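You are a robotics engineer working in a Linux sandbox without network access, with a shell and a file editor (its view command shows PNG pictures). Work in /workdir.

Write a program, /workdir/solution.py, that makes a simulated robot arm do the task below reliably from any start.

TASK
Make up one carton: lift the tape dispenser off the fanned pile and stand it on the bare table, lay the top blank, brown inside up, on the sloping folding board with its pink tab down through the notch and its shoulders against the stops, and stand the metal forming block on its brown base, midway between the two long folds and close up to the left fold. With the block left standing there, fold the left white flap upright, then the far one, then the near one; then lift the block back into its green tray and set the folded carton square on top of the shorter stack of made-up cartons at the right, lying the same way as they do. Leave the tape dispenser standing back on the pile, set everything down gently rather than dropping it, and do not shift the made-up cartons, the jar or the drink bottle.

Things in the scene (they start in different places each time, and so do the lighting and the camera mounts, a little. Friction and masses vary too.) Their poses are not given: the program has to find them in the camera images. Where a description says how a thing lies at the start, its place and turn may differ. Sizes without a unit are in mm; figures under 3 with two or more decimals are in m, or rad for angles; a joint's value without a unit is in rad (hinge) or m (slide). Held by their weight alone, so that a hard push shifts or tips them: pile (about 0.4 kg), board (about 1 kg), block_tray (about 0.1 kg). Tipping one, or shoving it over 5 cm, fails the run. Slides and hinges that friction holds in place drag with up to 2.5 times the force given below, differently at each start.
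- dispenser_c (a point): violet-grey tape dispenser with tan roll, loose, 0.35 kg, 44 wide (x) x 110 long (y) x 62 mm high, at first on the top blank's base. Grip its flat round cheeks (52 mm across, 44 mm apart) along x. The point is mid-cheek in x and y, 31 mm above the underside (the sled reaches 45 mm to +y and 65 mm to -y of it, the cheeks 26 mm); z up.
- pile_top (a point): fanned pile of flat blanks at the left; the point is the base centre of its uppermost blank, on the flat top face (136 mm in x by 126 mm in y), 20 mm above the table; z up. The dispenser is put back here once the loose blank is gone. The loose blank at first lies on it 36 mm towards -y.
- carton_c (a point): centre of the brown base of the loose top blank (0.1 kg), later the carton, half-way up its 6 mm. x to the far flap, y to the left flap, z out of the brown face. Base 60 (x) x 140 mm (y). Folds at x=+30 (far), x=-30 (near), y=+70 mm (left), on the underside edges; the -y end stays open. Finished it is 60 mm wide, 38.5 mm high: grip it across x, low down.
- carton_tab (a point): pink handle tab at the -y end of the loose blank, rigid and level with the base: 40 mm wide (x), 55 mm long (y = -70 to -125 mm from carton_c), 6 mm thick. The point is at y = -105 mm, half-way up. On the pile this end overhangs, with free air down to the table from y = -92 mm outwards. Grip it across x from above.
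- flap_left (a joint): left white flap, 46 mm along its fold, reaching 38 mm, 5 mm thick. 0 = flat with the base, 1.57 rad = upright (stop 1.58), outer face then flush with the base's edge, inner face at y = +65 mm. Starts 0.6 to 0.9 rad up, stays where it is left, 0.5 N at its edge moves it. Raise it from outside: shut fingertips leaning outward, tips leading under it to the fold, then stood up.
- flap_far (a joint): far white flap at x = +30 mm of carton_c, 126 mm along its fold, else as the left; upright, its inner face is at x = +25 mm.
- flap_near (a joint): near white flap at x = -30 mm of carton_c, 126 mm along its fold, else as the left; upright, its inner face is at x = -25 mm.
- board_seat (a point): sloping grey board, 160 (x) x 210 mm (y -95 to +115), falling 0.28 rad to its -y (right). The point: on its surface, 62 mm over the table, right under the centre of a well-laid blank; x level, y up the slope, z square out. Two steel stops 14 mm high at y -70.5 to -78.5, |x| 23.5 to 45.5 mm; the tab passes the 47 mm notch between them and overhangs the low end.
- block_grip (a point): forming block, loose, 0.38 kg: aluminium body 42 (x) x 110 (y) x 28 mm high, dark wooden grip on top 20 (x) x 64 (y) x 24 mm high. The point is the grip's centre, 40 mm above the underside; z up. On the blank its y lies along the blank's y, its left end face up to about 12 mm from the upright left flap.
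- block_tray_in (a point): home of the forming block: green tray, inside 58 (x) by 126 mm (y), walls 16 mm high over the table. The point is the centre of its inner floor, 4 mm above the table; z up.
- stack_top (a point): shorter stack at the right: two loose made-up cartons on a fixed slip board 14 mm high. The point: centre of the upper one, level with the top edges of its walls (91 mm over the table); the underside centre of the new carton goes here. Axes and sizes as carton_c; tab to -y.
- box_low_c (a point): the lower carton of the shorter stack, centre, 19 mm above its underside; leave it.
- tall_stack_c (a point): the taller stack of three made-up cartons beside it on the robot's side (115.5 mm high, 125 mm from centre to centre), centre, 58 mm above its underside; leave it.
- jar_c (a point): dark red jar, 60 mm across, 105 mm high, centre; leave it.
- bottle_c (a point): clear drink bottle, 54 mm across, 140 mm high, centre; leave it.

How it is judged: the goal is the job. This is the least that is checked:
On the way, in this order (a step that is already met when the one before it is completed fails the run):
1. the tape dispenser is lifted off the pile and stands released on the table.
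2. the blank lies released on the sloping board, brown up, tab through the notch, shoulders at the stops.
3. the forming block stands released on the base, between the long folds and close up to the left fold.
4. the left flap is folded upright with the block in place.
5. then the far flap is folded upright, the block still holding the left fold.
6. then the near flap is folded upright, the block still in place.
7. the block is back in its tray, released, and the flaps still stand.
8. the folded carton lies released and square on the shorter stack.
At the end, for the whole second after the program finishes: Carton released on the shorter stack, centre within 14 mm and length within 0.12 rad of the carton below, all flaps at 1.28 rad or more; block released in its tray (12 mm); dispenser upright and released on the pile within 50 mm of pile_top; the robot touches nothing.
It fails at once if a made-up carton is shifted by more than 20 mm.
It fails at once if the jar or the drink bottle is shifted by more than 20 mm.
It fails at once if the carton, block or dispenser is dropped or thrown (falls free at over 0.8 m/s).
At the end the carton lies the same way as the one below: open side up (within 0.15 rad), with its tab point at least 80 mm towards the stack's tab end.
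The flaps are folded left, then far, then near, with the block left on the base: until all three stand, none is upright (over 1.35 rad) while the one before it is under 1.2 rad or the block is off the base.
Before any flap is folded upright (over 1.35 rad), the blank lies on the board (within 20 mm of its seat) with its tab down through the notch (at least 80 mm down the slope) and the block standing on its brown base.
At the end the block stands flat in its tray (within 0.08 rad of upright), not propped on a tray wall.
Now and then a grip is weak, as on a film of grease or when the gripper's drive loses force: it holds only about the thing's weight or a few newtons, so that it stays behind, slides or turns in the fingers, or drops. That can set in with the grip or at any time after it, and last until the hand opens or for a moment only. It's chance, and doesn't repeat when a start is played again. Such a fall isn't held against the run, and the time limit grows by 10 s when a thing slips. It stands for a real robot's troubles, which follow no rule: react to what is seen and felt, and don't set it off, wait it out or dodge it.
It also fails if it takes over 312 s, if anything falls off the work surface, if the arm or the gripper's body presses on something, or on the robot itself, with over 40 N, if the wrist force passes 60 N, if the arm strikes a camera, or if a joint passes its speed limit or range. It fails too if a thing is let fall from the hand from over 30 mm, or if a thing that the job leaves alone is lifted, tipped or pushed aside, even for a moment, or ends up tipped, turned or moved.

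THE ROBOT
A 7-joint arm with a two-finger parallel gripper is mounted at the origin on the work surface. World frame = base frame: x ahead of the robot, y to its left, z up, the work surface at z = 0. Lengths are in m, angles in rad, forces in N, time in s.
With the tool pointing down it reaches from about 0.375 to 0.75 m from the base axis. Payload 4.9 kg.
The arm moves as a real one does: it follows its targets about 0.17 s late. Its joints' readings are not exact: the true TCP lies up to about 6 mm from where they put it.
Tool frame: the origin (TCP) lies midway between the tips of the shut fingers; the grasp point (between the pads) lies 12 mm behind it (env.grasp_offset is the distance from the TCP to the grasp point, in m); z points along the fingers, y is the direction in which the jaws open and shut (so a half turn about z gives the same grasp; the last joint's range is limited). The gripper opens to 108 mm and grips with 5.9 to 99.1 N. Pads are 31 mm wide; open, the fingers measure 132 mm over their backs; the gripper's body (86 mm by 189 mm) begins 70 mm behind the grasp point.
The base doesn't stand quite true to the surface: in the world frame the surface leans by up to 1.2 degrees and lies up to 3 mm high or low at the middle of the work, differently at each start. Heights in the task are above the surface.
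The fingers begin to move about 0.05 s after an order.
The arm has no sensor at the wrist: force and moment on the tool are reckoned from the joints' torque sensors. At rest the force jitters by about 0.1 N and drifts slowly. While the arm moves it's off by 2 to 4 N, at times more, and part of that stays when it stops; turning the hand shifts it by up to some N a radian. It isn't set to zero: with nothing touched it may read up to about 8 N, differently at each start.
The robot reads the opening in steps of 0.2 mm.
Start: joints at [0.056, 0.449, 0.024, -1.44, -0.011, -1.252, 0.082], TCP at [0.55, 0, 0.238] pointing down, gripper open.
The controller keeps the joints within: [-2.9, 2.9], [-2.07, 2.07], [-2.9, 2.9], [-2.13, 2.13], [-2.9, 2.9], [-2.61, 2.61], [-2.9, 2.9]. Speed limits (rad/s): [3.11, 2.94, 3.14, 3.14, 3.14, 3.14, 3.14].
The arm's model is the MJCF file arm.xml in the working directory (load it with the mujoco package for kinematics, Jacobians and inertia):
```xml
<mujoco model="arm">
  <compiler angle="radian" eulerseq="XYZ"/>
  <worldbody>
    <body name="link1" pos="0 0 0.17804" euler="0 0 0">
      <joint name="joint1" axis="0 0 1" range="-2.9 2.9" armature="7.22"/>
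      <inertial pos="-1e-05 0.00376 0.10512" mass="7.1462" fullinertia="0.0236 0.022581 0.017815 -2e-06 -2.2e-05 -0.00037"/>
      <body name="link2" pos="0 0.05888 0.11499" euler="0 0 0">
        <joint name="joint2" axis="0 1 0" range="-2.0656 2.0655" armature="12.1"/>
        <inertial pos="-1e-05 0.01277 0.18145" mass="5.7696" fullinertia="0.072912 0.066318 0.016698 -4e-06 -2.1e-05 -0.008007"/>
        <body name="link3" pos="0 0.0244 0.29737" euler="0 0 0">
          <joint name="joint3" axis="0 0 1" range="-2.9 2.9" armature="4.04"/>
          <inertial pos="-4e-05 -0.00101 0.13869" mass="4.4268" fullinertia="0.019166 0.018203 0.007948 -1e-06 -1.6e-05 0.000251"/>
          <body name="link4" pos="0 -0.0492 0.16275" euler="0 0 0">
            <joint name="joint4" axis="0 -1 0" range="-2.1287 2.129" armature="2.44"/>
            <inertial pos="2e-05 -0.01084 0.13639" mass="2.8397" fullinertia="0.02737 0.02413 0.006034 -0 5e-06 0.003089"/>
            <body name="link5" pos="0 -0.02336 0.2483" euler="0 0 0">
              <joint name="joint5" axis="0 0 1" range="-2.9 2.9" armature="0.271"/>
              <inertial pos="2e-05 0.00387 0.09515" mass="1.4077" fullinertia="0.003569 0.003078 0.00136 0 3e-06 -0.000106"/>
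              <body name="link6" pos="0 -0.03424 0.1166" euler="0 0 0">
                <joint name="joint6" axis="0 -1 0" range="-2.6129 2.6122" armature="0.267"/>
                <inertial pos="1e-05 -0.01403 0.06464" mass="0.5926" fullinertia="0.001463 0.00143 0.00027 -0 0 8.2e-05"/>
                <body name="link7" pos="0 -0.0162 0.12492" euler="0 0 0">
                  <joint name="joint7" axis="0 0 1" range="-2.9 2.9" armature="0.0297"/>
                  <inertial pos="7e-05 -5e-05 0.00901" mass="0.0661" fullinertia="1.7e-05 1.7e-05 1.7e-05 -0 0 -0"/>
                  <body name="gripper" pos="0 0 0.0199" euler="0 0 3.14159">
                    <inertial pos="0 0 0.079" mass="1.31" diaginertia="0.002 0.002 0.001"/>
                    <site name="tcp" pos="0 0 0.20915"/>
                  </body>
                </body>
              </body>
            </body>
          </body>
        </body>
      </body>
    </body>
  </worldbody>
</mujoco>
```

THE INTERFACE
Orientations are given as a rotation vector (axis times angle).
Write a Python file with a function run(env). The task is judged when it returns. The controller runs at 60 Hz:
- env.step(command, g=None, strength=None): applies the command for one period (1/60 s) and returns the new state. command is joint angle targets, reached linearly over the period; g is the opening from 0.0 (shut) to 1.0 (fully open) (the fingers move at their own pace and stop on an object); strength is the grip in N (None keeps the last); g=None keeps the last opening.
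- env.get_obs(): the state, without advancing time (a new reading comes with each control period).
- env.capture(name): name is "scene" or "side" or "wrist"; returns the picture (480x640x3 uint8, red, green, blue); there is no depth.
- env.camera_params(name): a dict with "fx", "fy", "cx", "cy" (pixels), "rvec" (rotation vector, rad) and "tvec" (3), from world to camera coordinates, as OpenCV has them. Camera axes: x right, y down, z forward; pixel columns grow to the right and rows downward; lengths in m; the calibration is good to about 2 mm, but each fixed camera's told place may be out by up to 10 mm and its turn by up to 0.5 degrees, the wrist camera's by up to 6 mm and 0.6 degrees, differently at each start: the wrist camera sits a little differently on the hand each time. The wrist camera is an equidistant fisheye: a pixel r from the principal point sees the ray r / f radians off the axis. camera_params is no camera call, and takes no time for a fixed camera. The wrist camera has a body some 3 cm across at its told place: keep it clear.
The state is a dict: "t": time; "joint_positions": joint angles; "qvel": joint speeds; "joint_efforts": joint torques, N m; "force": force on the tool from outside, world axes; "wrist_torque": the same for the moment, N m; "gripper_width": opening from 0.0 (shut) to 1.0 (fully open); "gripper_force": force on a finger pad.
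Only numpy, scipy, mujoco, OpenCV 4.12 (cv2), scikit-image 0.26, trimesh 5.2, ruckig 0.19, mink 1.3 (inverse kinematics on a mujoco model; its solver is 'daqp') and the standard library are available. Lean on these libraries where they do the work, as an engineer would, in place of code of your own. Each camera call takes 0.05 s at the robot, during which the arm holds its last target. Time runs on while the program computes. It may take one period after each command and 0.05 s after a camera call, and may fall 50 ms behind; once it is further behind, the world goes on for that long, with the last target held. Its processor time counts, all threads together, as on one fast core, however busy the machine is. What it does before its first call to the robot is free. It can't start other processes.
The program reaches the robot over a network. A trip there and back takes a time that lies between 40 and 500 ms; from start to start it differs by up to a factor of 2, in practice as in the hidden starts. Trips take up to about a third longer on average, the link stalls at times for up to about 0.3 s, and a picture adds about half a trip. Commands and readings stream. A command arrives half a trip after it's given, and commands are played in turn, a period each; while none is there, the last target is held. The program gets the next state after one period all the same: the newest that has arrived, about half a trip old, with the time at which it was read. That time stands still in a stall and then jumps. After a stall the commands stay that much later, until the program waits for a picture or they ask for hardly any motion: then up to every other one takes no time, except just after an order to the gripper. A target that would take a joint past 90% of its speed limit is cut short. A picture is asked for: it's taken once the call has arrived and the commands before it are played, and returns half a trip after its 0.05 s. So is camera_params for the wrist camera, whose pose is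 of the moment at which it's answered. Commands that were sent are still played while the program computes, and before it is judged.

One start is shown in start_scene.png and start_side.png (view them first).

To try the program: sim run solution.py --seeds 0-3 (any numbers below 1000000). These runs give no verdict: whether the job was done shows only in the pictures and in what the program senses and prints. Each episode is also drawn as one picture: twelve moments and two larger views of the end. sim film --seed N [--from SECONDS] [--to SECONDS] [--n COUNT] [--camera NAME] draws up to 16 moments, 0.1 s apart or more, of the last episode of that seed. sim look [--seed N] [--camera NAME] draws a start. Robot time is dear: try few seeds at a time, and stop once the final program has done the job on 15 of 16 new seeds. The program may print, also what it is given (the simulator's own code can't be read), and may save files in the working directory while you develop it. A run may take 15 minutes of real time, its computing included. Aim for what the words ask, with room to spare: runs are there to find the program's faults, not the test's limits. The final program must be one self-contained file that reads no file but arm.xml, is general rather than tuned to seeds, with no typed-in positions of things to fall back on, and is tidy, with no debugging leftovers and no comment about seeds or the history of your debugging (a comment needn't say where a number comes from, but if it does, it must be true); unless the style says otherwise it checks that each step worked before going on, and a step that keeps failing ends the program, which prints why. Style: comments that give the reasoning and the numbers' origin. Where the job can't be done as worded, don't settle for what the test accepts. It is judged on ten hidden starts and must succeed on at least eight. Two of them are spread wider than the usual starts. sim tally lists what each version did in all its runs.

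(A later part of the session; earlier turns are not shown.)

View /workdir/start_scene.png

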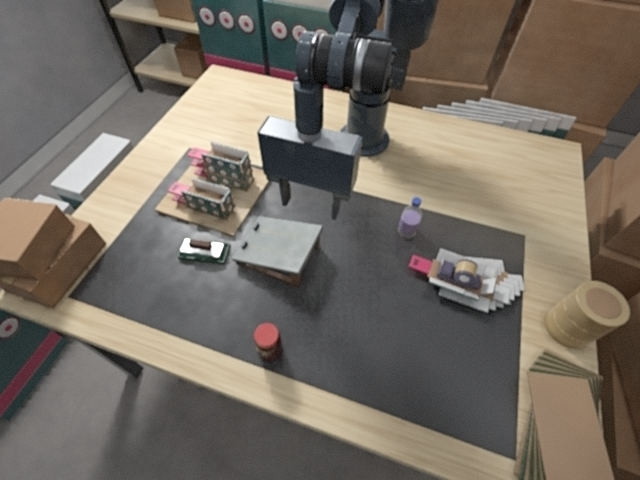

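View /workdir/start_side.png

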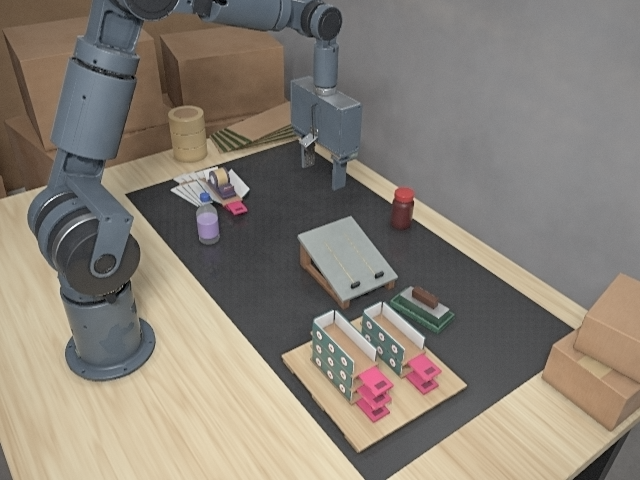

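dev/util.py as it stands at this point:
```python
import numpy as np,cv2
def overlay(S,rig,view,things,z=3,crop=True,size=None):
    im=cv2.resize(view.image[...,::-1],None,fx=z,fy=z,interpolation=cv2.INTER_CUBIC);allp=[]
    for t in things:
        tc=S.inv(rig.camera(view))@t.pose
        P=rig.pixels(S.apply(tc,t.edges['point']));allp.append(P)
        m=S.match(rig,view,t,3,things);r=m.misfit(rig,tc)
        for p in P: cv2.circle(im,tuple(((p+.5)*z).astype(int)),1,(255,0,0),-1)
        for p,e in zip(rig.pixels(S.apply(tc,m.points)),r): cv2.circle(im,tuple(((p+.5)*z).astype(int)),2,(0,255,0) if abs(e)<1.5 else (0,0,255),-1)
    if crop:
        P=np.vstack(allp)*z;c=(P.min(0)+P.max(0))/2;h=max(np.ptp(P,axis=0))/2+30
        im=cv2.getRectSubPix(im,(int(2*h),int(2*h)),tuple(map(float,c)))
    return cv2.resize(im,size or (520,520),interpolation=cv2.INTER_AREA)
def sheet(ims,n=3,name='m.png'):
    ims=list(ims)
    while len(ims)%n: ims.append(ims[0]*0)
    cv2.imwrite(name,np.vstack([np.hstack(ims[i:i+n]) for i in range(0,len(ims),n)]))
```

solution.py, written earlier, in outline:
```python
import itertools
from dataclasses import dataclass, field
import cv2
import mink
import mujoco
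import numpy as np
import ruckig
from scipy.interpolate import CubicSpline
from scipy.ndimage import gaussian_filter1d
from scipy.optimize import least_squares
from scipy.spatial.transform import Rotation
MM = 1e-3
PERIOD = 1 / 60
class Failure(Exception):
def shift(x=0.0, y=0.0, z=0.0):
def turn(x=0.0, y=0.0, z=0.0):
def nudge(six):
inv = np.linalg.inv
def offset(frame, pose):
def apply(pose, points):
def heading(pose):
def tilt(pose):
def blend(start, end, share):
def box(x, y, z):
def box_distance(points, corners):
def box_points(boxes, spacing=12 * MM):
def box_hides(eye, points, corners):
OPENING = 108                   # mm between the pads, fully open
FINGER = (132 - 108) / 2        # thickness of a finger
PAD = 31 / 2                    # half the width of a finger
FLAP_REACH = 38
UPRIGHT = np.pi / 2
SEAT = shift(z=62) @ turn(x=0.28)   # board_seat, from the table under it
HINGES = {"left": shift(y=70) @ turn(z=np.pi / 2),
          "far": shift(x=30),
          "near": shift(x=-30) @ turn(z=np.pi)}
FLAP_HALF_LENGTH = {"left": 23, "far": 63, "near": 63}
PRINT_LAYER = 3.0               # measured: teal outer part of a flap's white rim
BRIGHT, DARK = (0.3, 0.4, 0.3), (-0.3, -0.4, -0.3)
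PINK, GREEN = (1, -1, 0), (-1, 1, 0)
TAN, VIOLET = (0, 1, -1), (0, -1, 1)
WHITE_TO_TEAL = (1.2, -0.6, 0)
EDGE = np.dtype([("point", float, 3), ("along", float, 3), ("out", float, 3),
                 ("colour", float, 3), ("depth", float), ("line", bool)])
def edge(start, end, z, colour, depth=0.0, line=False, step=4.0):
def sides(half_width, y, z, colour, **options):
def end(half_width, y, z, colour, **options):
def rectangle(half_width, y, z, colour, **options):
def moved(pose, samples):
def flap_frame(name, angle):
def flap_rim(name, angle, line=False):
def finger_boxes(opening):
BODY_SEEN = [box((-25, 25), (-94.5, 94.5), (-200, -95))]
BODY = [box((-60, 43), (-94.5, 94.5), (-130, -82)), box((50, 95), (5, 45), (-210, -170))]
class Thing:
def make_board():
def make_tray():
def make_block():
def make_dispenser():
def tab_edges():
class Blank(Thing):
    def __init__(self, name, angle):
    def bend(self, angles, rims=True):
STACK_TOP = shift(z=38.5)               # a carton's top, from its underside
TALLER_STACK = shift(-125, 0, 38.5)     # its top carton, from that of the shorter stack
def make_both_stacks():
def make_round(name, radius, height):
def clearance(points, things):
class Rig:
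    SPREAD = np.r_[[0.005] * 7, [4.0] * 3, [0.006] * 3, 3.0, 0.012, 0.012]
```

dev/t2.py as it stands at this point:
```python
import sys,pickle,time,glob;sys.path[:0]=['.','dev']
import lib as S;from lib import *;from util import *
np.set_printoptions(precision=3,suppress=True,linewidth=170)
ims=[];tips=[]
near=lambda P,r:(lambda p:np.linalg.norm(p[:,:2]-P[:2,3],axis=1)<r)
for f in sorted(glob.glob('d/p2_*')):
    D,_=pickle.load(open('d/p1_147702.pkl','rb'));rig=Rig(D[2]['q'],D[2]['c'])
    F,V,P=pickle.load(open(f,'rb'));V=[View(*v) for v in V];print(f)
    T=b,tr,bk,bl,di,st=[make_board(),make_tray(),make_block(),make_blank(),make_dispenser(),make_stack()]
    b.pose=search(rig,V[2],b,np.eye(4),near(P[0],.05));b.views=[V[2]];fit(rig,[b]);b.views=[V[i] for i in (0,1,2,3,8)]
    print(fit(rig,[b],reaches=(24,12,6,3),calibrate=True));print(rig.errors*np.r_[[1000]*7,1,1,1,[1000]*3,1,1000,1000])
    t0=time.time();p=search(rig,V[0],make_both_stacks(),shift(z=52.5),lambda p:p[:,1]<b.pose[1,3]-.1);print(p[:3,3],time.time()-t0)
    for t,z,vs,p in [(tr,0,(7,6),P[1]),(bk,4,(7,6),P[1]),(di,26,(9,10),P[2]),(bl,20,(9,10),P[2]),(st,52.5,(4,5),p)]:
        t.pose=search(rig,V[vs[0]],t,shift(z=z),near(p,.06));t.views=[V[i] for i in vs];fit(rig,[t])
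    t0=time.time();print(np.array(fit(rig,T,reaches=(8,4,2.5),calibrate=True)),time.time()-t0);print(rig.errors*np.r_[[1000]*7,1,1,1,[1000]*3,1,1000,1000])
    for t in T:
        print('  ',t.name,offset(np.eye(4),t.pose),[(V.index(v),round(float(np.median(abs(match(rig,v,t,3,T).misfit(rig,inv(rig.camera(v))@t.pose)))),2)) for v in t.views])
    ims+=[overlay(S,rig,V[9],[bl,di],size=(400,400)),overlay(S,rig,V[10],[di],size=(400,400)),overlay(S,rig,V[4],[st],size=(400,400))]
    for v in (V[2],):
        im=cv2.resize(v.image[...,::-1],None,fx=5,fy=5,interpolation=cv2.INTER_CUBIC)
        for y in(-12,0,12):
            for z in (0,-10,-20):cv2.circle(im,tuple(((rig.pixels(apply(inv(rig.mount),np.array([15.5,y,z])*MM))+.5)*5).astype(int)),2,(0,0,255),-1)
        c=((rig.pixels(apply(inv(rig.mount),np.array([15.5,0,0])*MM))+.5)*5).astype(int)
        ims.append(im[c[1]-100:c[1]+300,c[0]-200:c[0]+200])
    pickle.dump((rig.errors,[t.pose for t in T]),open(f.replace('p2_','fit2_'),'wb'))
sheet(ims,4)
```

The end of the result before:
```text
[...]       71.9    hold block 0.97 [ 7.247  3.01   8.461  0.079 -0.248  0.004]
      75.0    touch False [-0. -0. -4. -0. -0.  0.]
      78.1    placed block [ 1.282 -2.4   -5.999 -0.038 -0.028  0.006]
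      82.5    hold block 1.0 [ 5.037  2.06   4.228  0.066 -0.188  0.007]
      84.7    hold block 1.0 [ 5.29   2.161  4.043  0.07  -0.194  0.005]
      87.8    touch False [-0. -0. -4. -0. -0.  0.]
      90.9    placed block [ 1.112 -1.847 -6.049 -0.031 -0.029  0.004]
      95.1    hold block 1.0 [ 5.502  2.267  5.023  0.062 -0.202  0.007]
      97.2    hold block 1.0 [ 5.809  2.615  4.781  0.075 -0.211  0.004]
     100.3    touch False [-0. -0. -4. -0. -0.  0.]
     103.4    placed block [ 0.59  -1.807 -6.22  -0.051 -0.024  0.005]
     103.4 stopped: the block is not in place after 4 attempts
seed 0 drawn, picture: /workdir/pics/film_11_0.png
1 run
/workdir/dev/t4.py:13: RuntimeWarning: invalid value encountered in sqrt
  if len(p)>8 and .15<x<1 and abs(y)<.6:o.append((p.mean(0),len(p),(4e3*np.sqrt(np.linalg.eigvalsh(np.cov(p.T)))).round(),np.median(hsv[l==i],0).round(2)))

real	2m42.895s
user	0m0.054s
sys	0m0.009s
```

```bash
cd /workdir; cat > dev/v.py <<'E'
import sys,pickle;sys.path[:0]=['.','dev']
import solution as S;from solution import *;from util import *
def load(key):
    D,_=pickle.load(open('d/p1_147702.pkl','rb'));rig=Rig(D[2]['q'],D[2]['c'])
    return rig,pickle.load(open(f'd/r_{key}.pkl','rb'))
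if __name__=='__main__':
  rig,R=load(sys.argv[1]);t0,t1=map(float,sys.argv[2:4]);ims=[]
  if len(sys.argv)>4:
    for v in R['V']:
        if t0<=v[3]<=t1:
            im=v[0][:360,:,::-1].copy();cv2.putText(im,'%.1f'%v[3],(5,20),0,.7,(0,255,255),2);ims.append(im)
    sheet(ims[:15],3)
  else:
    for t,n,e,b,p,vs,err,q in R['F']:
        if t0<=t<=t1:
            rig.set_errors(err);im=overlay(S,rig,View(*R['V'][vs[-1]][:3]),[Thing(n,e,b,{},pose=p)],size=(480,480));cv2.putText(im,'%.1f %s %.2f'%(t,n,q),(5,20),0,.7,(0,255,255),2);ims.append(im)
    sheet(ims[:16],4)
E
cat > dev/f.py <<'E'
import sys;sys.path[:0]=['.','dev']
from v import *
np.set_printoptions(precision=2,suppress=True,linewidth=190,legacy='1.25')
rig,R=load(sys.argv[1]);L=R['L'];rig.set_errors(R['F'][-1][6]);t0,t1=map(float,sys.argv[2:4])
for r in L[(L[:,0]>=t0)&(L[:,0]<=t1)][::int(sys.argv[4])]:print('%.2f'%r[0],rig.tool(r[1:8])[:3,3]*1e3,rig.tool(r[8:15])[:3,3]*1e3,r[15:18],r[18:21],r[21:])
E
python dev/v.py 176361 13 72; python dev/f.py 176361 29.5 32.3 8;echo; python dev/f.py 176361 44.5 49.6 10;echo;  python dev/f.py 176361 54.5 63 10
```

```bash
cd /workdir; cp m.png m2.png; python dev/v.py 176361 22 72
```

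View /workdir/m.png

```text
29.52 [694.13 222.51  30.81] [694.7  222.67  43.29] [-4.11  0.33 -7.12] [-0.02  0.56  0.1 ] [44.01 40.  ]
29.65 [694.11 222.5   29.04] [694.48 222.57  37.96] [-3.58  0.18 -8.42] [-0.07  0.44  0.1 ] [44.01 40.  ]
29.78 [694.11 222.5   29.  ] [693.97 222.32  31.99] [-3.79  1.21 -7.94] [0.13 0.48 0.04] [44.01 40.  ]
29.92 [694.11 222.5   29.  ] [693.95 222.28  29.41] [-3.91  1.38 -7.73] [0.16 0.51 0.05] [44.01 40.  ]
30.06 [694.11 222.5   29.  ] [694.2  222.36  29.2 ] [-3.78  1.14 -7.33] [0.11 0.51 0.07] [44.01 40.  ]
30.15 [694.11 222.5   29.  ] [694.22 222.37  29.17] [-3.89  1.   -7.34] [0.11 0.51 0.06] [44.01 40.  ]
30.15 [694.11 222.5   28.89] [694.22 222.37  29.17] [-3.89  1.   -7.34] [0.11 0.51 0.06] [44.01 40.  ]
30.46 [694.11 222.5   28.44] [694.21 222.36  29.14] [-3.8   1.1  -7.26] [0.13 0.5  0.06] [44.01 40.  ]
30.57 [694.11 222.5   27.79] [694.21 222.36  29.12] [-3.82  1.   -7.32] [0.11 0.5  0.07] [44.01 40.  ]
30.73 [694.11 222.5   27.13] [694.19 222.36  28.62] [-3.74  1.2  -7.16] [0.16 0.52 0.04] [44.01 40.  ]
30.86 [694.1  222.5   26.46] [694.15 222.34  27.93] [-3.64  1.12 -6.8 ] [0.14 0.5  0.06] [44.01 40.  ]
30.97 [694.1  222.5   25.79] [694.13 222.39  27.39] [-3.91  0.99 -6.85] [0.11 0.56 0.06] [44.01 40.  ]
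31.12 [694.1  222.5   25.13] [694.11 222.47  26.65] [-3.74  0.65 -6.79] [0.07 0.53 0.07] [44.01 40.  ]
31.25 [694.09 222.5   24.46] [694.1  222.49  26.  ] [-3.27  0.71 -6.96] [0.06 0.46 0.05] [44.01 40.  ]
31.38 [694.09 222.5   23.79] [694.11 222.46  25.33] [-3.31  0.79 -6.88] [0.07 0.45 0.06] [44.01 40.  ]
31.52 [694.09 222.49  23.13] [694.11 222.47  24.74] [-4.39  0.56 -3.06] [0.03 0.76 0.08] [44.01 40.  ]
31.64 [694.09 222.49  23.13] [694.12 222.47  24.73] [-5.58  0.17  1.56] [-0.01  1.15  0.06] [44.01 40.  ]
31.78 [694.09 222.49  23.13] [694.76 222.69  24.16] [-3.6   0.62 -2.97] [0.02 0.51 0.09] [49.43  0.  ]
31.82 [694.09 222.49  23.13] [694.69 222.66  23.84] [-3.63  0.38 -2.5 ] [-0.    0.52  0.09] [53.12  0.  ]
32.06 [694.09 222.49  23.2 ] [694.3  222.51  23.09] [-3.15  0.43 -2.64] [-0.    0.41  0.06] [57.96  0.  ]
32.18 [694.09 222.49  26.75] [694.3  222.5   23.09] [-3.02  0.31 -2.66] [-0.01  0.41  0.07] [57.96  0.  ]

44.50 [ 496.39 -155.21   27.84] [ 496.36 -157.22   35.04] [-4.17 -0.53 -4.49] [-0.64  0.57  0.23] [39.16 50.  ]
44.68 [ 496.39 -155.21   27.84] [ 496.11 -155.38   28.92] [-4.86 -0.48 -3.69] [-0.6   0.73  0.27] [39.16 50.  ]
44.85 [ 496.39 -155.21   27.84] [ 496.4  -155.19   28.  ] [-4.87 -0.58 -3.65] [-0.64  0.73  0.26] [39.16 50.  ]
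45.02 [ 496.39 -155.21   27.84] [ 496.47 -155.22   27.95] [-4.76 -0.75 -3.89] [-0.64  0.71  0.26] [39.16 50.  ]
45.18 [ 496.4  -155.17   27.69] [ 496.47 -155.21   27.94] [-4.78 -0.78 -3.9 ] [-0.65  0.7   0.27] [39.16 50.  ]
45.34 [ 496.42 -154.99   27.08] [ 496.47 -155.22   27.93] [-4.91 -0.79 -3.87] [-0.65  0.71  0.27] [39.16 50.  ]
45.52 [ 496.45 -154.76   26.27] [ 496.46 -155.09   27.58] [-4.76 -0.94 -4.08] [-0.68  0.69  0.28] [39.16 50.  ]
45.68 [ 496.47 -154.53   25.47] [ 496.46 -154.93   27.02] [-4.97 -0.96 -3.9 ] [-0.68  0.71  0.28] [39.16 50.  ]
45.84 [ 496.49 -154.3    24.67] [ 496.44 -154.73   26.37] [-4.95 -0.8  -3.71] [-0.63  0.72  0.27] [39.16 50.  ]
46.02 [ 496.51 -154.07   23.87] [ 496.49 -154.54   25.67] [-5.04 -0.69 -3.71] [-0.59  0.72  0.27] [39.16 50.  ]
46.19 [ 496.53 -153.84   23.07] [ 496.5  -154.35   24.92] [-5.43 -1.48  1.45] [-0.41  0.83  0.32] [39.16 50.  ]
46.35 [ 496.53 -153.84   23.07] [ 496.52 -154.33   24.69] [-6.75 -1.59  6.99] [-0.12  1.06  0.4 ] [39.16 50.  ]
46.52 [ 496.53 -153.84   23.07] [ 496.54 -154.29   24.38] [-7.94 -1.97 12.39] [0.13 1.28 0.46] [39.16 50.  ]
46.67 [ 496.53 -153.84   23.07] [ 496.54 -154.3    24.31] [-8.1  -2.   13.45] [0.17 1.32 0.47] [39.16 50.  ]
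46.86 [ 496.53 -153.84   23.07] [ 496.54 -154.3    24.3 ] [-8.04 -2.11 13.8 ] [0.18 1.35 0.48] [39.16 50.  ]
47.02 [ 496.53 -153.84   23.07] [ 496.55 -154.3    24.3 ] [-8.04 -2.1  13.64] [0.2  1.34 0.48] [39.16 50.  ]
47.18 [ 496.53 -153.84   23.07] [ 496.54 -154.3    24.3 ] [-8.17 -1.9  13.73] [0.19 1.34 0.48] [39.16 50.  ]
47.36 [ 496.53 -153.84   23.07] [ 496.54 -154.3    24.3 ] [-8.15 -2.07 13.63] [0.19 1.34 0.47] [39.16 50.  ]
47.52 [ 496.53 -153.84   23.07] [ 496.54 -154.3    24.3 ] [-8.07 -1.98 13.6 ] [0.19 1.33 0.49] [39.16 50.  ]
47.67 [ 496.53 -153.84   23.07] [ 496.54 -154.3    24.3 ] [-8.06 -2.1  13.72] [0.18 1.34 0.48] [39.16 50.  ]
47.84 [ 496.53 -153.84   23.07] [ 496.54 -154.3    24.3 ] [-8.11 -1.97 13.7 ] [0.18 1.34 0.48] [39.16 50.  ]
48.02 [ 496.52 -154.03   23.04] [ 496.54 -154.3    24.3 ] [-8.01 -1.99 13.64] [0.19 1.34 0.47] [39.16 50.  ]
48.18 [ 496.46 -154.7    22.93] [ 496.54 -154.3    24.3 ] [-8.02 -2.08 13.72] [0.18 1.32 0.47] [39.16 50.  ]
48.35 [ 496.39 -155.52   22.8 ] [ 496.54 -154.29   24.23] [-7.36 -2.03 15.33] [0.3  1.15 0.42] [39.16 50.  ]
48.52 [ 496.32 -156.34   22.67] [ 496.54 -154.32   24.11] [-7.02  1.04 17.63] [1.09 1.08 0.41] [39.16 50.  ]
48.67 [ 496.24 -157.16   22.54] [ 496.7  -154.9    23.98] [-5.34  1.08 15.08] [0.96 0.76 0.3 ] [39.16 50.  ]
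48.84 [ 496.19 -157.72   22.45] [ 496.77 -155.73   23.76] [-4.51  1.15 13.56] [0.79 0.62 0.22] [39.16 50.  ]
49.02 [ 496.19 -157.81   22.44] [ 496.75 -156.55   23.52] [-4.43  1.49 12.2 ] [0.8  0.58 0.2 ] [39.16 50.  ]
49.19 [ 496.19 -157.81   22.44] [ 496.74 -157.01   23.38] [-4.69  1.55 11.89] [0.79 0.63 0.21] [39.16 50.  ]
49.34 [ 496.19 -157.81   22.44] [ 496.28 -157.2    22.44] [-4.15  0.55 -2.83] [-0.29  0.57  0.18] [53.51  0.  ]
49.52 [ 496.18 -157.87   22.78] [ 496.01 -157.71   22.25] [-3.89  0.61 -3.02] [-0.29  0.53  0.17] [59.9  0. ]

54.50 [ 641.37 -137.78   40.14] [ 641.2  -137.81   40.94] [-4.23 -0.26 -2.18] [-0.09  0.65  0.07] [36.06  0.  ]
54.66 [ 641.37 -137.78   40.14] [ 641.59 -137.86   40.72] [-4.6  -0.26 -2.12] [-0.08  0.68  0.07] [36.06  0.  ]
54.83 [ 641.37 -137.78   40.14] [ 641.55 -137.86   40.58] [-4.61 -0.37 -1.99] [-0.07  0.69  0.06] [36.06  0.  ]
55.00 [ 641.37 -137.78   40.14] [ 641.44 -137.78   40.28] [-4.85 -0.11 -2.31] [-0.04  0.73  0.06] [36.06  0.  ]
55.15 [ 641.37 -137.78   40.14] [ 641.4  -137.77   40.19] [-4.8  -0.28 -2.39] [-0.05  0.69  0.05] [27.72  0.  ]
55.33 [ 641.37 -137.78   40.14] [ 641.38 -137.77   40.16] [-4.93 -0.22 -2.07] [-0.06  0.69  0.08] [19.97 40.  ]
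55.49 [ 641.37 -137.78   40.14] [ 641.38 -137.77   40.16] [-5.   -0.27 -2.11] [-0.06  0.69  0.09] [19.97 40.  ]
55.67 [ 641.37 -137.78   41.95] [ 641.38 -137.77   40.16] [-4.96 -0.21 -1.96] [-0.06  0.69  0.09] [19.97 40.  ]
55.82 [ 641.37 -137.78   49.42] [ 641.38 -137.77   40.16] [-5.08 -0.24 -2.08] [-0.06  0.69  0.08] [19.97 40.  ]
56.00 [ 641.37 -137.78   57.52] [ 639.88 -137.45   42.26] [-4.52 -0.69 -7.99] [-0.16  0.59  0.08] [19.97 40.  ]
56.15 [ 641.37 -137.78   60.11] [ 641.01 -137.64   50.62] [-4.83 -1.81 -9.72] [-0.36  0.51  0.14] [19.97 40.  ]
56.33 [ 641.37 -137.78   60.14] [ 641.62 -137.75   58.55] [-4.82 -1.85 -9.75] [-0.37  0.5   0.14] [19.97 40.  ]
56.49 [ 641.37 -137.78   60.14] [ 641.4  -137.65   59.82] [-4.17 -1.89 -9.96] [-0.38  0.4   0.13] [19.97 40.  ]
56.89 [ 641.37 -137.78   61.39] [ 641.35 -137.53   59.93] [-4.48 -1.78 -9.69] [-0.38  0.44  0.13] [19.97 40.  ]
57.04 [ 641.36 -137.78   80.85] [ 641.4  -137.52   60.09] [-4.32 -1.73 -9.66] [-0.35  0.44  0.13] [19.97 40.  ]
57.23 [ 641.36 -137.78  118.68] [ 640.71 -137.41   65.42] [ -3.98  -1.46 -10.41] [-0.3   0.43  0.11] [19.97 40.  ]
57.39 [ 641.36 -137.78  144.54] [ 641.11 -137.6    91.39] [ -4.13  -0.96 -10.63] [-0.22  0.36  0.08] [19.97 40.  ]
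57.55 [ 641.36 -137.78  148.05] [ 642.32 -137.82  125.48] [-3.79 -1.57 -8.29] [-0.33  0.36  0.11] [19.97 40.  ]
57.73 [ 634.68 -134.28  148.05] [ 642.37 -137.81  145.95] [-4.29 -1.97 -7.68] [-0.39  0.49  0.13] [19.97 40.  ]
57.89 [ 606.26 -119.39  148.05] [ 640.56 -136.94  146.97] [-2.27 -2.39 -8.36] [-0.47  0.17  0.14] [19.97 40.  ]
58.05 [ 569.39 -100.08  148.05] [ 628.7  -130.52  146.19] [-1.6  -1.29 -7.39] [-0.33  0.15  0.09] [19.97 40.  ]
58.23 [532.84 -80.93 148.05] [ 597.7  -114.64  146.98] [-2.48 -3.12 -7.05] [-0.82  0.22  0.21] [19.97 40.  ]
58.40 [508.84 -68.36 148.05] [560.04 -95.32 147.99] [-2.05 -1.48 -8.11] [-0.83  0.09  0.16] [19.97 40.  ]
58.55 [505.26 -66.48 148.05] [529.04 -79.63 148.43] [-3.61 -0.11 -7.46] [-0.74  0.33  0.19] [19.97 40.  ]
58.73 [505.27 -65.66 145.21] [509.26 -69.73 149.08] [-3.95 -0.49 -7.48] [-0.92  0.4   0.25] [19.97 40.  ]
58.90 [505.33 -61.26 129.97] [506.26 -67.03 147.87] [-3.56  0.46 -7.86] [-0.85  0.36  0.22] [19.97 40.  ]
59.06 [505.36 -59.55 124.04] [506.11 -65.02 141.08] [-3.4  -0.81 -5.75] [-0.88  0.43  0.25] [19.97 40.  ]
59.23 [505.36 -59.55 124.03] [504.93 -60.75 127.77] [-3.96 -0.78 -7.37] [-0.97  0.5   0.3 ] [19.97 40.  ]
59.39 [505.36 -59.55 124.03] [505.22 -59.68 124.26] [-3.66 -0.39 -6.63] [-0.89  0.44  0.26] [19.97 40.  ]
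59.78 [505.36 -59.55 124.02] [505.34 -59.68 123.96] [-3.72 -0.33 -6.78] [-0.89  0.45  0.26] [19.97 40.  ]
59.96 [505.4  -58.9  121.81] [505.32 -59.67 123.95] [-3.66 -0.48 -6.77] [-0.9   0.44  0.26] [19.97 40.  ]
60.12 [505.46 -56.88 114.81] [505.45 -59.57 123.76] [-3.73 -0.4  -6.83] [-0.91  0.42  0.26] [19.97 40.  ]
60.28 [505.43 -55.31 109.34] [505.75 -58.58 120.69] [-4.29 -0.5  -5.85] [-0.88  0.57  0.29] [19.97 40.  ]
60.44 [505.42 -55.11 108.66] [505.38 -56.6  113.82] [-4.   -0.4  -7.25] [-0.93  0.47  0.28] [19.97 40.  ]
60.62 [505.42 -55.11 108.66] [505.23 -55.19 109.22] [-3.71 -1.42 -6.88] [-1.06  0.47  0.32] [19.97 40.  ]
60.77 [505.42 -55.11 108.66] [505.46 -55.14 108.84] [-3.93 -1.73 -6.54] [-1.09  0.48  0.33] [19.97 40.  ]
60.95 [505.42 -55.11 108.66] [505.48 -55.14 108.77] [-3.76 -1.77 -6.51] [-1.1   0.47  0.32] [19.97 40.  ]
61.12 [505.42 -55.04 108.43] [505.46 -55.14 108.76] [-3.67 -1.8  -6.51] [-1.11  0.45  0.32] [19.97 40.  ]
61.29 [505.43 -54.84 107.74] [505.46 -55.13 108.69] [-3.64 -1.99 -6.44] [-1.11  0.45  0.33] [19.97 40.  ]
61.45 [505.44 -54.61 106.94] [505.45 -54.97 108.29] [-3.89 -1.62 -6.19] [-1.07  0.49  0.34] [19.97 40.  ]
61.61 [505.44 -54.38 106.14] [505.44 -54.78 107.59] [-4.2  -1.4  -6.63] [-1.05  0.51  0.34] [19.97 40.  ]
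61.77 [505.45 -54.15 105.34] [505.44 -54.55 106.8 ] [-4.14 -1.39 -6.83] [-1.06  0.51  0.34] [19.97 40.  ]
61.96 [505.45 -53.92 104.54] [505.44 -54.32 105.99] [-3.66 -0.8  -7.06] [-0.98  0.44  0.28] [19.97 40.  ]
62.12 [505.46 -53.69 103.74] [505.46 -54.12 105.29] [-3.52 -0.8  -6.68] [-0.95  0.43  0.27] [19.97 40.  ]
62.29 [505.46 -53.46 102.94] [505.46 -53.89 104.49] [-4.01 -0.97 -6.62] [-0.96  0.5   0.31] [19.97 40.  ]
62.44 [505.45 -53.34 102.54] [505.45 -53.76 104.13] [-6.46 -2.62  2.04] [-0.83  0.95  0.43] [19.97 40.  ]
62.61 [505.45 -53.34 102.54] [505.45 -53.65 103.9 ] [-4.79 -0.94 -4.01] [-0.82  0.72  0.39] [20.94  0.55]
62.79 [505.45 -53.34 102.54] [505.53 -53.25 102.57] [-4.53 -1.13 -3.26] [-0.78  0.57  0.35] [35.09  0.  ]
62.95 [505.44 -54.1  105.18] [505.51 -53.24 102.49] [-4.34 -1.06 -3.4 ] [-0.76  0.57  0.34] [36.06  0.  ]
```

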